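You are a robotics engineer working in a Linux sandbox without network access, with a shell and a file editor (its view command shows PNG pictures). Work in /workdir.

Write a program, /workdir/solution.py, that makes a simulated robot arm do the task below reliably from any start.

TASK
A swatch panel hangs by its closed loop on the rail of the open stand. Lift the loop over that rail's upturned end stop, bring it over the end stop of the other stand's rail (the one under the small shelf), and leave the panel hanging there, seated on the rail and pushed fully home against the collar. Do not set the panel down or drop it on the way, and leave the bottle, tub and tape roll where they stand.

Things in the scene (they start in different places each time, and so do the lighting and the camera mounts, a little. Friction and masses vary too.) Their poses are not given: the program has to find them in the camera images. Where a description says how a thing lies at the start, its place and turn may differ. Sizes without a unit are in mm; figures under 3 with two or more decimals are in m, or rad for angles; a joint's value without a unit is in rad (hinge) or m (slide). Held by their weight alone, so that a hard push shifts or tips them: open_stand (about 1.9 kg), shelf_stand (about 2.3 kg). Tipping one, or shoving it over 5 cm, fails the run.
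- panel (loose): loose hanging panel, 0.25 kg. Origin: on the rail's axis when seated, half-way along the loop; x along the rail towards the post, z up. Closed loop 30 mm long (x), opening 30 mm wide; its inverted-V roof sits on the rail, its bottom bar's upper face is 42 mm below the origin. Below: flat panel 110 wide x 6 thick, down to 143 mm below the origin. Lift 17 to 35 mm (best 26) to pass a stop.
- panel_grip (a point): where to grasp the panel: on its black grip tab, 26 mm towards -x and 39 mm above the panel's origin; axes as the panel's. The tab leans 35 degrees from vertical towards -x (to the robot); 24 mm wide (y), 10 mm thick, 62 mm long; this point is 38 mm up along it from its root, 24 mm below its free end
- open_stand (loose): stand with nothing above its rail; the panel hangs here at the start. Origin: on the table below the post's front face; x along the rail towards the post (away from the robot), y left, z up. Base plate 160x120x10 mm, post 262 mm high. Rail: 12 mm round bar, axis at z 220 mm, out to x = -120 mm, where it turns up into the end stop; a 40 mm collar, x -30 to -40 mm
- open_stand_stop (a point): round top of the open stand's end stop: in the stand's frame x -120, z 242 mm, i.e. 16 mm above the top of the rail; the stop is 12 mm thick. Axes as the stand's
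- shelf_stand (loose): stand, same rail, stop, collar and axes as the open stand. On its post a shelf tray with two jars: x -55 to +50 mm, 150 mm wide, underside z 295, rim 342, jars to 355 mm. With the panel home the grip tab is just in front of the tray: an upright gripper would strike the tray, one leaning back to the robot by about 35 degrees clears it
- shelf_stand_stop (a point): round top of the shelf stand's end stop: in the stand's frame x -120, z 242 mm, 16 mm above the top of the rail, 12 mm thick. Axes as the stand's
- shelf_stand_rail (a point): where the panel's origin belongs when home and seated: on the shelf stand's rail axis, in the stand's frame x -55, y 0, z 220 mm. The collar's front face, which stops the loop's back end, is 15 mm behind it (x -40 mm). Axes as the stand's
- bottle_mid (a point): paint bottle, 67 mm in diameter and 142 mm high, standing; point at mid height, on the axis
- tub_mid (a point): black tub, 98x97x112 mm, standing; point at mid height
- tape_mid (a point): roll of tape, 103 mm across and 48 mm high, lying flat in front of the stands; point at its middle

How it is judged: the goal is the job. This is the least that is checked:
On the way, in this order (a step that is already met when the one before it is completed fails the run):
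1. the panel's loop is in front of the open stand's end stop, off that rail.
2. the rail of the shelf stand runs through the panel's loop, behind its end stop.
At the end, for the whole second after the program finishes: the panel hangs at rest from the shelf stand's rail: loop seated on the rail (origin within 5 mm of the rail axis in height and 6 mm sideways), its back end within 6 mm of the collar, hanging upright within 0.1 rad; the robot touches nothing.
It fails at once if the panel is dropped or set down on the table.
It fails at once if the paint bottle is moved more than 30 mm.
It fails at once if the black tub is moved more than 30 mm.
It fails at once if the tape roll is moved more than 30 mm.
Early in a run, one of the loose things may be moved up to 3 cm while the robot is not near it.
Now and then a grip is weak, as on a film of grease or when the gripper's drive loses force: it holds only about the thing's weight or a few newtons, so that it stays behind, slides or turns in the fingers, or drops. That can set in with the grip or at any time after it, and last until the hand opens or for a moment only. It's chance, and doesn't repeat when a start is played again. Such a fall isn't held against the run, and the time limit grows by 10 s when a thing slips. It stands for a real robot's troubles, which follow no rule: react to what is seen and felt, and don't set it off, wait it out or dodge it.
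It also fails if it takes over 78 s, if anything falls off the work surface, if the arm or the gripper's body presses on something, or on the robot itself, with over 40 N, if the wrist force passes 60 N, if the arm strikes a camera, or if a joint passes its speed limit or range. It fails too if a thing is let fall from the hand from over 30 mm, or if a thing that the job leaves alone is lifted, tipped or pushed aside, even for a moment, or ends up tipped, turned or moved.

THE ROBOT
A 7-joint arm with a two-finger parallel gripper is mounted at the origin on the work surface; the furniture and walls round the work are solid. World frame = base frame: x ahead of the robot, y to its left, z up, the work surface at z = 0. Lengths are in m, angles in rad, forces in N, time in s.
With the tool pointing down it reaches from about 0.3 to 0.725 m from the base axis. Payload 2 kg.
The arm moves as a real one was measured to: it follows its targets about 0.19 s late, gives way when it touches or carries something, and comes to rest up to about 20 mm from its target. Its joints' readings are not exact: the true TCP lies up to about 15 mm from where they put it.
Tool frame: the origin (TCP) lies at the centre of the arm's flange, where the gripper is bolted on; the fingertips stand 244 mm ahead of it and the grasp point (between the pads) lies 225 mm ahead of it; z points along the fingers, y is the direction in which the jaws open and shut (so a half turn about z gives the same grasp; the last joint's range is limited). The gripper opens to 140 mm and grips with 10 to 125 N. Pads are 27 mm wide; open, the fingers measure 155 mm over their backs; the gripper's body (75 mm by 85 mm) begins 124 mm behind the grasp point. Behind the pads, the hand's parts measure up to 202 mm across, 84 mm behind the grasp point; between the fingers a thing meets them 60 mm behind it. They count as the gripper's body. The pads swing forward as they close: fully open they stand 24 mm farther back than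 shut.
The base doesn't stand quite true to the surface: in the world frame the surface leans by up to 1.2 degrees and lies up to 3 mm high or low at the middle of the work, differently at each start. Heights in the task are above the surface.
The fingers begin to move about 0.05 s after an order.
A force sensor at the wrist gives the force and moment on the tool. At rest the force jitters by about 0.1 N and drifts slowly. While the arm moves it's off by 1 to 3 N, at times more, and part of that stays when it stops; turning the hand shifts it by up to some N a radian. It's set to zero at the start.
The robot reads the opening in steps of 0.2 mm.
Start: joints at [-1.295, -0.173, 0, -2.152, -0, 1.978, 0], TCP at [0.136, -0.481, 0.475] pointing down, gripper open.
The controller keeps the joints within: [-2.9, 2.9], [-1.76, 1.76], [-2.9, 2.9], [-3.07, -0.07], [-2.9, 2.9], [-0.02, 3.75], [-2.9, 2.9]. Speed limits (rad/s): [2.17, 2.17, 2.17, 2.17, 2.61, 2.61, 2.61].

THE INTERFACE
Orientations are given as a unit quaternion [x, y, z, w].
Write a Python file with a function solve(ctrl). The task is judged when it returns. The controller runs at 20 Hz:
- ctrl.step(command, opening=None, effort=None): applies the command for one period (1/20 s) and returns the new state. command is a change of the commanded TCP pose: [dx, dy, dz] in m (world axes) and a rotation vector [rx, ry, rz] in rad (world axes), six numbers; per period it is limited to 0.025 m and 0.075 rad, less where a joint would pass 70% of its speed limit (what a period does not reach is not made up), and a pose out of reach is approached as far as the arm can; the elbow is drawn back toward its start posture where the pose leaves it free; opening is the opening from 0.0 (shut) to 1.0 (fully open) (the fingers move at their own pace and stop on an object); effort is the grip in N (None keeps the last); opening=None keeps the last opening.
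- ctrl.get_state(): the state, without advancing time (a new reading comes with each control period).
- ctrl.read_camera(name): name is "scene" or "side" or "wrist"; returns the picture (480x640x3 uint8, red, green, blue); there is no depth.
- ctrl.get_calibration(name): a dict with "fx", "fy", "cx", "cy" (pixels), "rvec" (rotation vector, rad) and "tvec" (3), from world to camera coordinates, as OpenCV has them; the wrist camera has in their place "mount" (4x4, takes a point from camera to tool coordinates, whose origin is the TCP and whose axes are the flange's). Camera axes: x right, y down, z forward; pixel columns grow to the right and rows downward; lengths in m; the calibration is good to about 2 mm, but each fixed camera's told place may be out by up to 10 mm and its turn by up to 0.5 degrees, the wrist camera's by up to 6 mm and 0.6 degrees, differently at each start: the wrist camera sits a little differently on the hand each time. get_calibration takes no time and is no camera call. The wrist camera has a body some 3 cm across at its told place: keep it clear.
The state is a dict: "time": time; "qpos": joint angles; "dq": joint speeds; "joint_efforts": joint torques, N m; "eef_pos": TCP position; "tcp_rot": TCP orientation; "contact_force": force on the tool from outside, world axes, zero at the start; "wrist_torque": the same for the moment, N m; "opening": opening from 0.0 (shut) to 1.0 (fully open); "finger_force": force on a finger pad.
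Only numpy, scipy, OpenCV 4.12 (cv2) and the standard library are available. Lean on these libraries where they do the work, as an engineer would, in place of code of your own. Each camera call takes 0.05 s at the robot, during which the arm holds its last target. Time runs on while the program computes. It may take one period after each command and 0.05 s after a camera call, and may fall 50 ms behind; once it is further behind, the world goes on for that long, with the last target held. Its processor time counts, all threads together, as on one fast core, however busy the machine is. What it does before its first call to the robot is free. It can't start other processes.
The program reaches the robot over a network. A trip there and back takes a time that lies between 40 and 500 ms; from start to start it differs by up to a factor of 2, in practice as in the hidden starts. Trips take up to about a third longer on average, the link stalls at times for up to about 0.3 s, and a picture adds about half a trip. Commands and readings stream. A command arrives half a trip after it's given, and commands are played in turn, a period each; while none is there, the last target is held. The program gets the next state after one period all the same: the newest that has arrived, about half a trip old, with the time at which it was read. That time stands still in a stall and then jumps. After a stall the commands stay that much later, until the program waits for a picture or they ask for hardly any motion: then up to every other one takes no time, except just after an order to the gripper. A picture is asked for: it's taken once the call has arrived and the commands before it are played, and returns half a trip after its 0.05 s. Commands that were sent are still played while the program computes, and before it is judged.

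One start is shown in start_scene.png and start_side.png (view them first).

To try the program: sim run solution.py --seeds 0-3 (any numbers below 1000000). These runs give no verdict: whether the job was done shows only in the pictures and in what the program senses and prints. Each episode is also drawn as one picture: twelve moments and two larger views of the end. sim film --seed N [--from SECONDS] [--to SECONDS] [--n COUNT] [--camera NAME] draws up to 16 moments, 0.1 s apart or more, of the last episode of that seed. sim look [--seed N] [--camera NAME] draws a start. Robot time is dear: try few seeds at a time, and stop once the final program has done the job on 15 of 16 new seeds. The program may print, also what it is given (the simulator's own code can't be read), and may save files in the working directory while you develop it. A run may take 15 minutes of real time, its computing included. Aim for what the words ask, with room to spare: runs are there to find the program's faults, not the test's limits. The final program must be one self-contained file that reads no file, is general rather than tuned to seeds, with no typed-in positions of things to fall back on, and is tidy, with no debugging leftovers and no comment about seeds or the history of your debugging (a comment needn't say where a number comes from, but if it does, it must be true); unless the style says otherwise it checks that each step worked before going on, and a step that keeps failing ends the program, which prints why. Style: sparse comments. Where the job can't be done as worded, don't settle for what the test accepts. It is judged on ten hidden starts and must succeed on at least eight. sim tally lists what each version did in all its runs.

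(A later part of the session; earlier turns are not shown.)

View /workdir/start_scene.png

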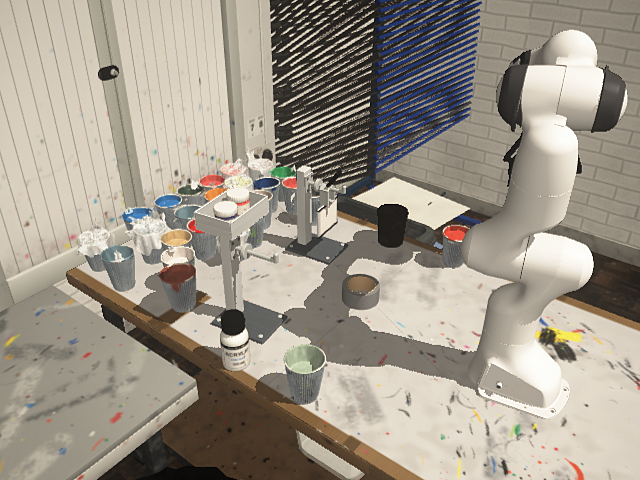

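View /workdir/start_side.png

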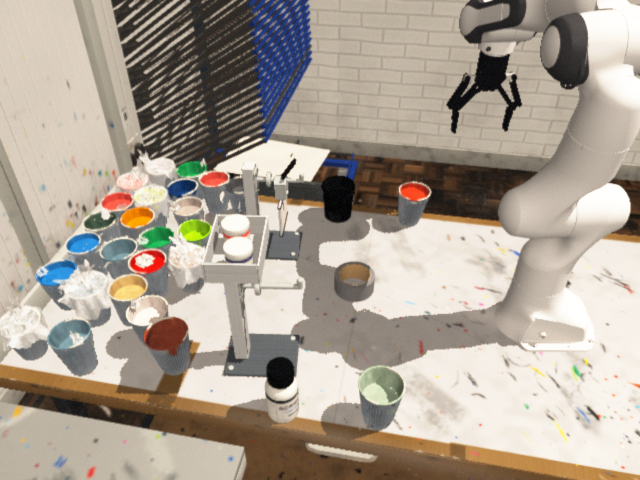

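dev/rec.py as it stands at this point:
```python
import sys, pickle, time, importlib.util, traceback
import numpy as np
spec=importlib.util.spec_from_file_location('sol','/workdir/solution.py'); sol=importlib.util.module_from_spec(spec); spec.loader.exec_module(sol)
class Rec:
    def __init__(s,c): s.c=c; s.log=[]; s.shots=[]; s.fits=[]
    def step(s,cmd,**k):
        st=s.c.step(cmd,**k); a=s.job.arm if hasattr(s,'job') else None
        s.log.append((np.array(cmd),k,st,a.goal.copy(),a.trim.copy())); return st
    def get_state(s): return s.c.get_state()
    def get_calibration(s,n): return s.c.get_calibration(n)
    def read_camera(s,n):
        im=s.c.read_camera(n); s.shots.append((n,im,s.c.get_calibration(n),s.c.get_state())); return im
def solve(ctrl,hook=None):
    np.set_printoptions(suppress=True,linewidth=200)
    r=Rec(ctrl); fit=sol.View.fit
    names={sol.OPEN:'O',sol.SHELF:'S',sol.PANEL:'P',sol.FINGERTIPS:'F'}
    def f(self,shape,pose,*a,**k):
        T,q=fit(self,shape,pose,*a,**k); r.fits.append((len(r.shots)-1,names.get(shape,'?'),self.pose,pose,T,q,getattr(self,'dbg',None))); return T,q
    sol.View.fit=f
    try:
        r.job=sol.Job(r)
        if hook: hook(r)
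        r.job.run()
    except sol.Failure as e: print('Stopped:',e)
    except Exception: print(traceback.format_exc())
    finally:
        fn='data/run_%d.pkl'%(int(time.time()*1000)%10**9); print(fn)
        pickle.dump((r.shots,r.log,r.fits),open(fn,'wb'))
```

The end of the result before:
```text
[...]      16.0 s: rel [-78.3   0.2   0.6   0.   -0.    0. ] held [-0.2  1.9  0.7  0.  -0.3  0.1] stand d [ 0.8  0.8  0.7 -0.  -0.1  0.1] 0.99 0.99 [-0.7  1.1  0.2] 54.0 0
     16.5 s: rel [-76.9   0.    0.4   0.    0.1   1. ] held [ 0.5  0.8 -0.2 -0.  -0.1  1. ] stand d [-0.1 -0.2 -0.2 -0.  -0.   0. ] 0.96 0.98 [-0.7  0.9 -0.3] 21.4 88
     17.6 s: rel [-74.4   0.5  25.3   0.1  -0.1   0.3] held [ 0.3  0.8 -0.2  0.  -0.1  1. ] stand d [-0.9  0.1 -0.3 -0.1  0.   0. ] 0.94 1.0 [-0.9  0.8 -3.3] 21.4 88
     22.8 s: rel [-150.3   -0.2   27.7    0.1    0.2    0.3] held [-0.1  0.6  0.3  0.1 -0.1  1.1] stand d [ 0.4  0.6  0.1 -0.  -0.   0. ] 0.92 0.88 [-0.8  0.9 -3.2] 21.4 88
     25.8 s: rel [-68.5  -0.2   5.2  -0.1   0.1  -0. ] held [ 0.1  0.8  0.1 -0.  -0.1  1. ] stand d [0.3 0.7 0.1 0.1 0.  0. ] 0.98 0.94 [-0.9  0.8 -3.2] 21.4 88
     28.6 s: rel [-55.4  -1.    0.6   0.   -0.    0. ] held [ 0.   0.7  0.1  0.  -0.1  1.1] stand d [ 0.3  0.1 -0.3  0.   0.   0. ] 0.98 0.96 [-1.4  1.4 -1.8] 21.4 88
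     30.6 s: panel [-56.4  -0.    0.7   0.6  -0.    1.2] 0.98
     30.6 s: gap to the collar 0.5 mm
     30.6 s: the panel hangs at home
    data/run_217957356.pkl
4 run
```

```bash
cd /workdir; cat > dev/drop.py <<'E'
import sys; sys.path.insert(0,'/workdir/dev')
import rec, numpy as np
sol=rec.sol
def hook(r):
    job=r.job; step=r.step; st=dict(n=0,done=False)
    rng=np.random.default_rng(int(abs(r.c.get_calibration('side')['tvec'][0])*1e6)); delay=int(rng.uniform(0,55)); print('delay',delay)
    def s(cmd,**k):
        if job.host is None and not st['done']:
            st['n']+=1
            if st['n']>delay and not k:
                o=23.7+.06*(st['n']-delay); k=dict(opening=o/140)
                if job.arm.state['finger_force']<.05 and st['n']>delay+4 and job.arm.force(2)[2]>st['fz']+1.5 or o>25.2: k=dict(opening=0); st['done']=True; print('let go at',job.arm.state['time'],o)
            else: st['fz']=job.arm.force(6)[2]
        return step(cmd,**k)
    r.step=s
def solve(ctrl):
    rec.solve(ctrl,hook)
E
sim run dev/drop.py --seeds 20-23 | grep -v -e 'stand [TF]' -e 'rel ' -e 'panel \['; python3 dev/plot.py data/run_217966350.pkl 12 17
```

View /workdir/pics/t2.png

```text
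seed 20: ran (22.47 s, 0.6 s of it while the program computed)
  peaks (forces smoothed over 0.04 s; joint_speed as a share of its limit): {'wrist_N': 3.94, 'joint_speed': 0.33}
  printed:
    delay 27
      4.4 s: tips [-0.3 -1.  -2.7 -0.  -0.  -0.1] 0.96
    let go at 18.9083 24.24
     19.1 s: the panel left the fingers
    Stopped: dropped
    data/run_218068786.pkl
seed 21: ran (23.15 s, 0.65 s of it while the program computed)
  peaks (forces smoothed over 0.04 s; joint_speed as a share of its limit): {'wrist_N': 3.68, 'joint_speed': 0.33}
  printed:
    delay 36
      4.2 s: tips [-2.5 -1.7 -1.6  0.  -0.   0. ] 1.0
    let go at 19.55 24.36
     19.8 s: the panel left the fingers
    Stopped: dropped
    data/run_218071920.pkl
seed 22: ran (22.43 s, 0.6 s of it while the program computed)
  peaks (forces smoothed over 0.04 s; joint_speed as a share of its limit): {'wrist_N': 3.54, 'joint_speed': 0.33}
  printed:
    delay 22
      4.3 s: tips [ 1.4 -2.   1.6 -0.  -0.  -0.3] 0.96
    let go at 18.5583 24.24
     18.8 s: the panel left the fingers
    Stopped: dropped
    data/run_218073598.pkl
seed 23: ran (22.22 s, 0.62 s of it while the program computed)
  peaks (forces smoothed over 0.04 s; joint_speed as a share of its limit): {'wrist_N': 2.84, 'joint_speed': 0.33}
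  printed:
    delay 21
      4.3 s: tips [ 1.1 -1.9 -5.1  0.  -0.   0.2] 0.98
    let go at 18.7 24.36
     18.9 s: the panel left the fingers
    Stopped: dropped
    data/run_218071486.pkl
seed 20 drawn, picture: /workdir/pics/film_30_20.png
seed 21 drawn, picture: /workdir/pics/film_30_21.png
seed 22 drawn, picture: /workdir/pics/film_30_22.png
seed 23 drawn, picture: /workdir/pics/film_30_23.png
4 run
```

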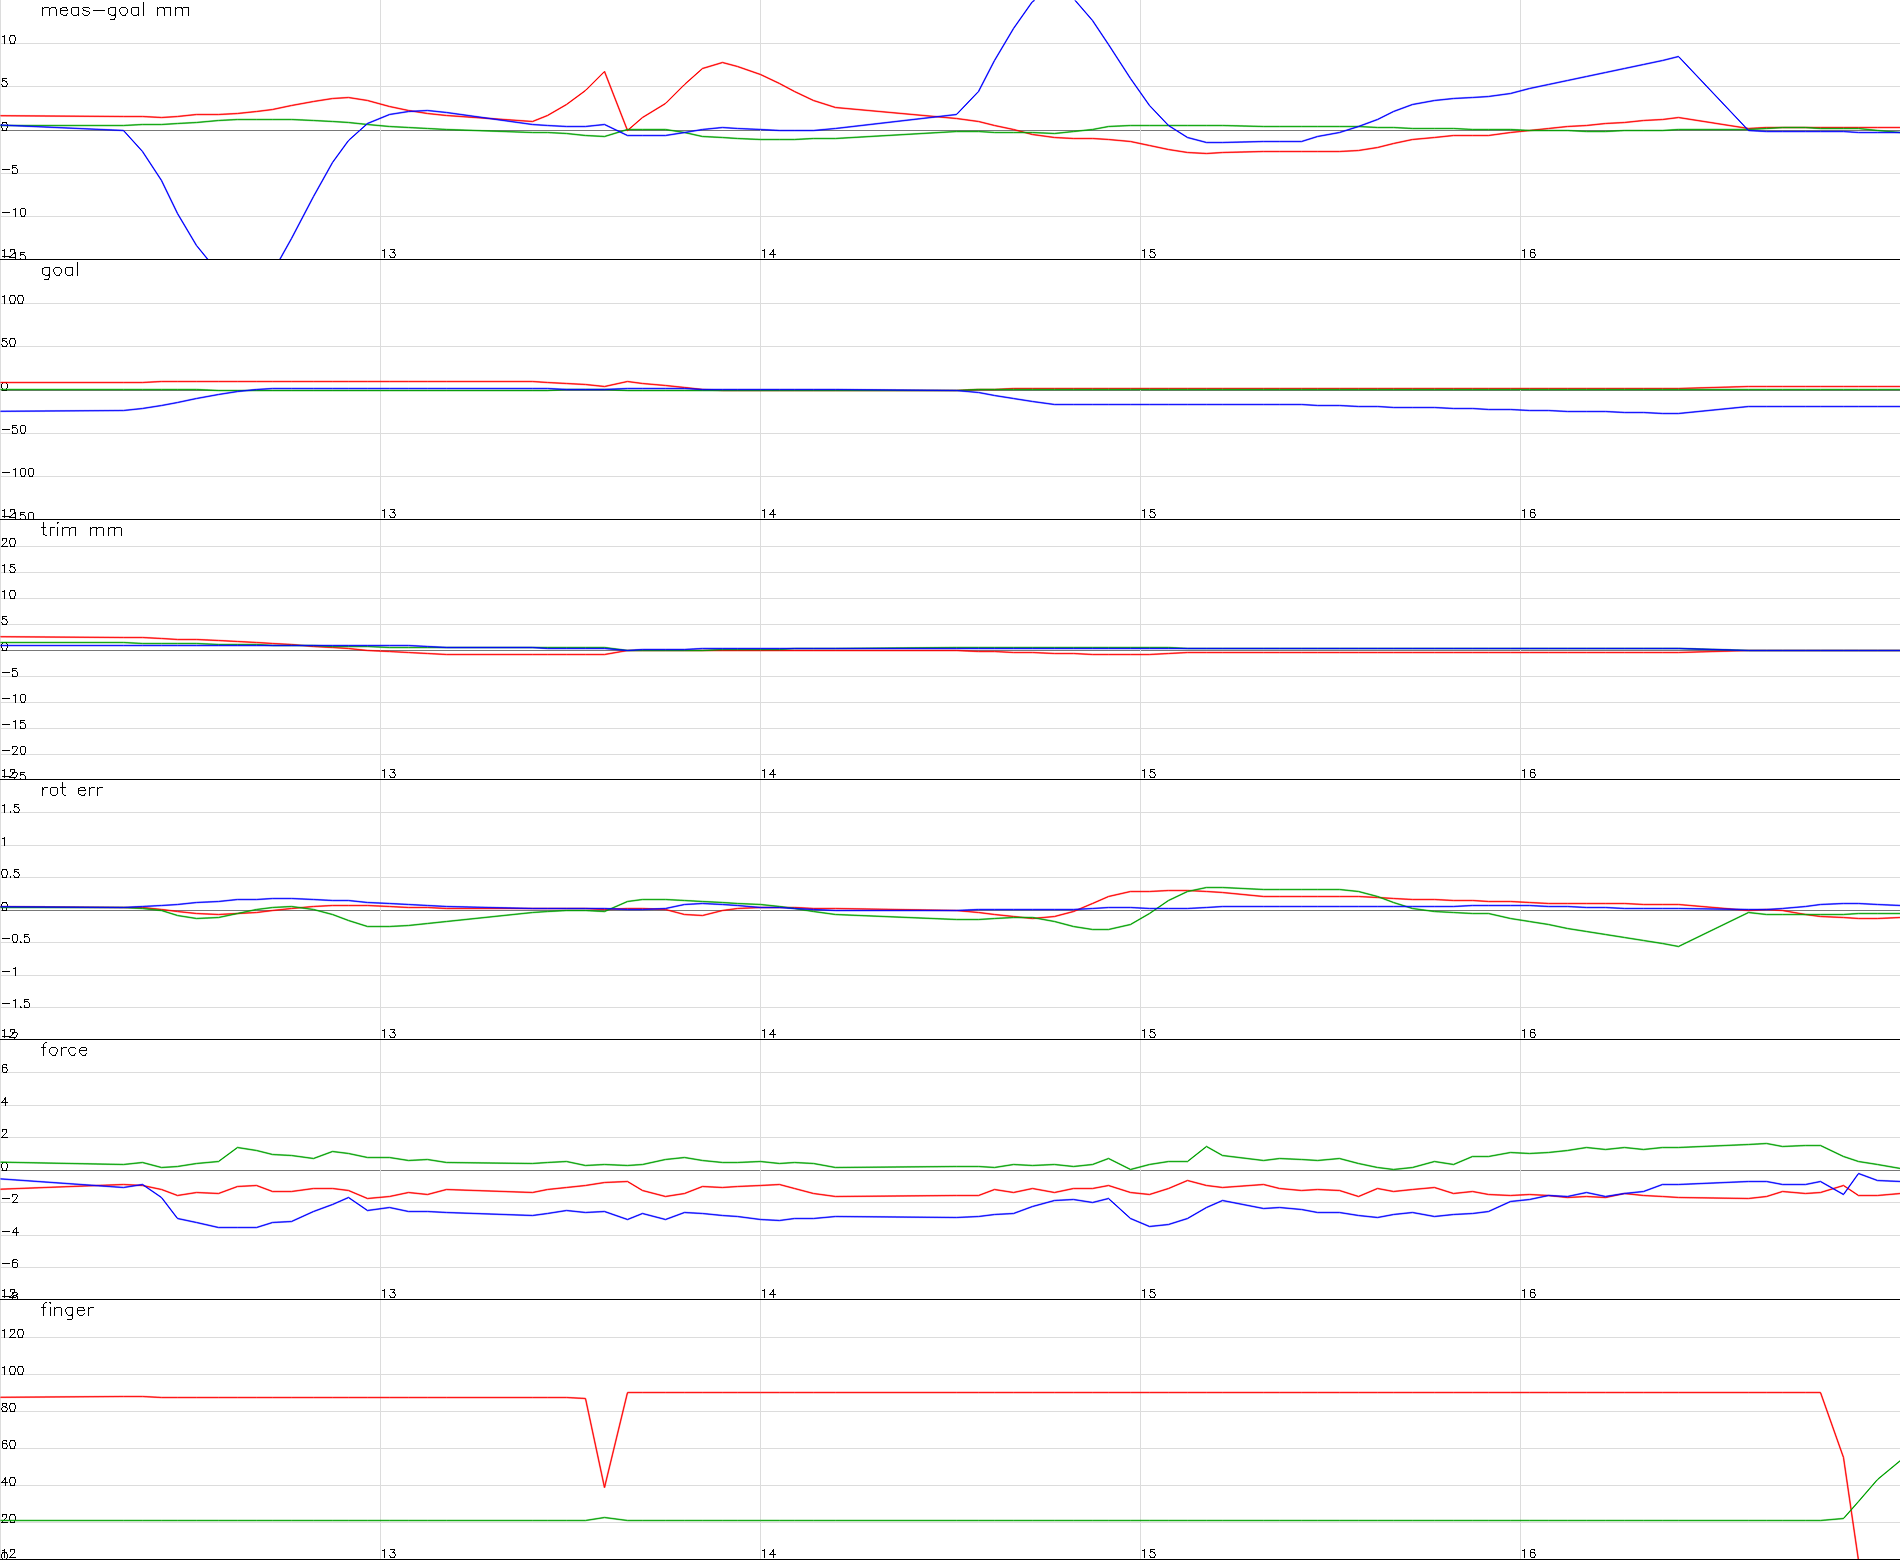

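```bash
cd /workdir; mkdir -p data/drops; mv data/run_21806*.pkl data/run_21807*.pkl data/drops/; python3 - <<'E'
import pickle,glob,cv2,numpy as np
rows=[]
for f in sorted(glob.glob('data/drops/*')):
    shots,log,fits=pickle.load(open(f,'rb'))
    w,s,c=[x[1][:,:,::-1] for x in shots[-3:]]
    z=lambda im,x,y: cv2.resize(im[y:y+240,x:x+320],None,fx=2,fy=2,interpolation=cv2.INTER_CUBIC)
    rows.append(np.hstack([w[::-1,::-1],z(s,130,160),z(c,150,140)]))
cv2.imwrite('pics/t.png',np.vstack(rows))
E
```

View /workdir/pics/t.png

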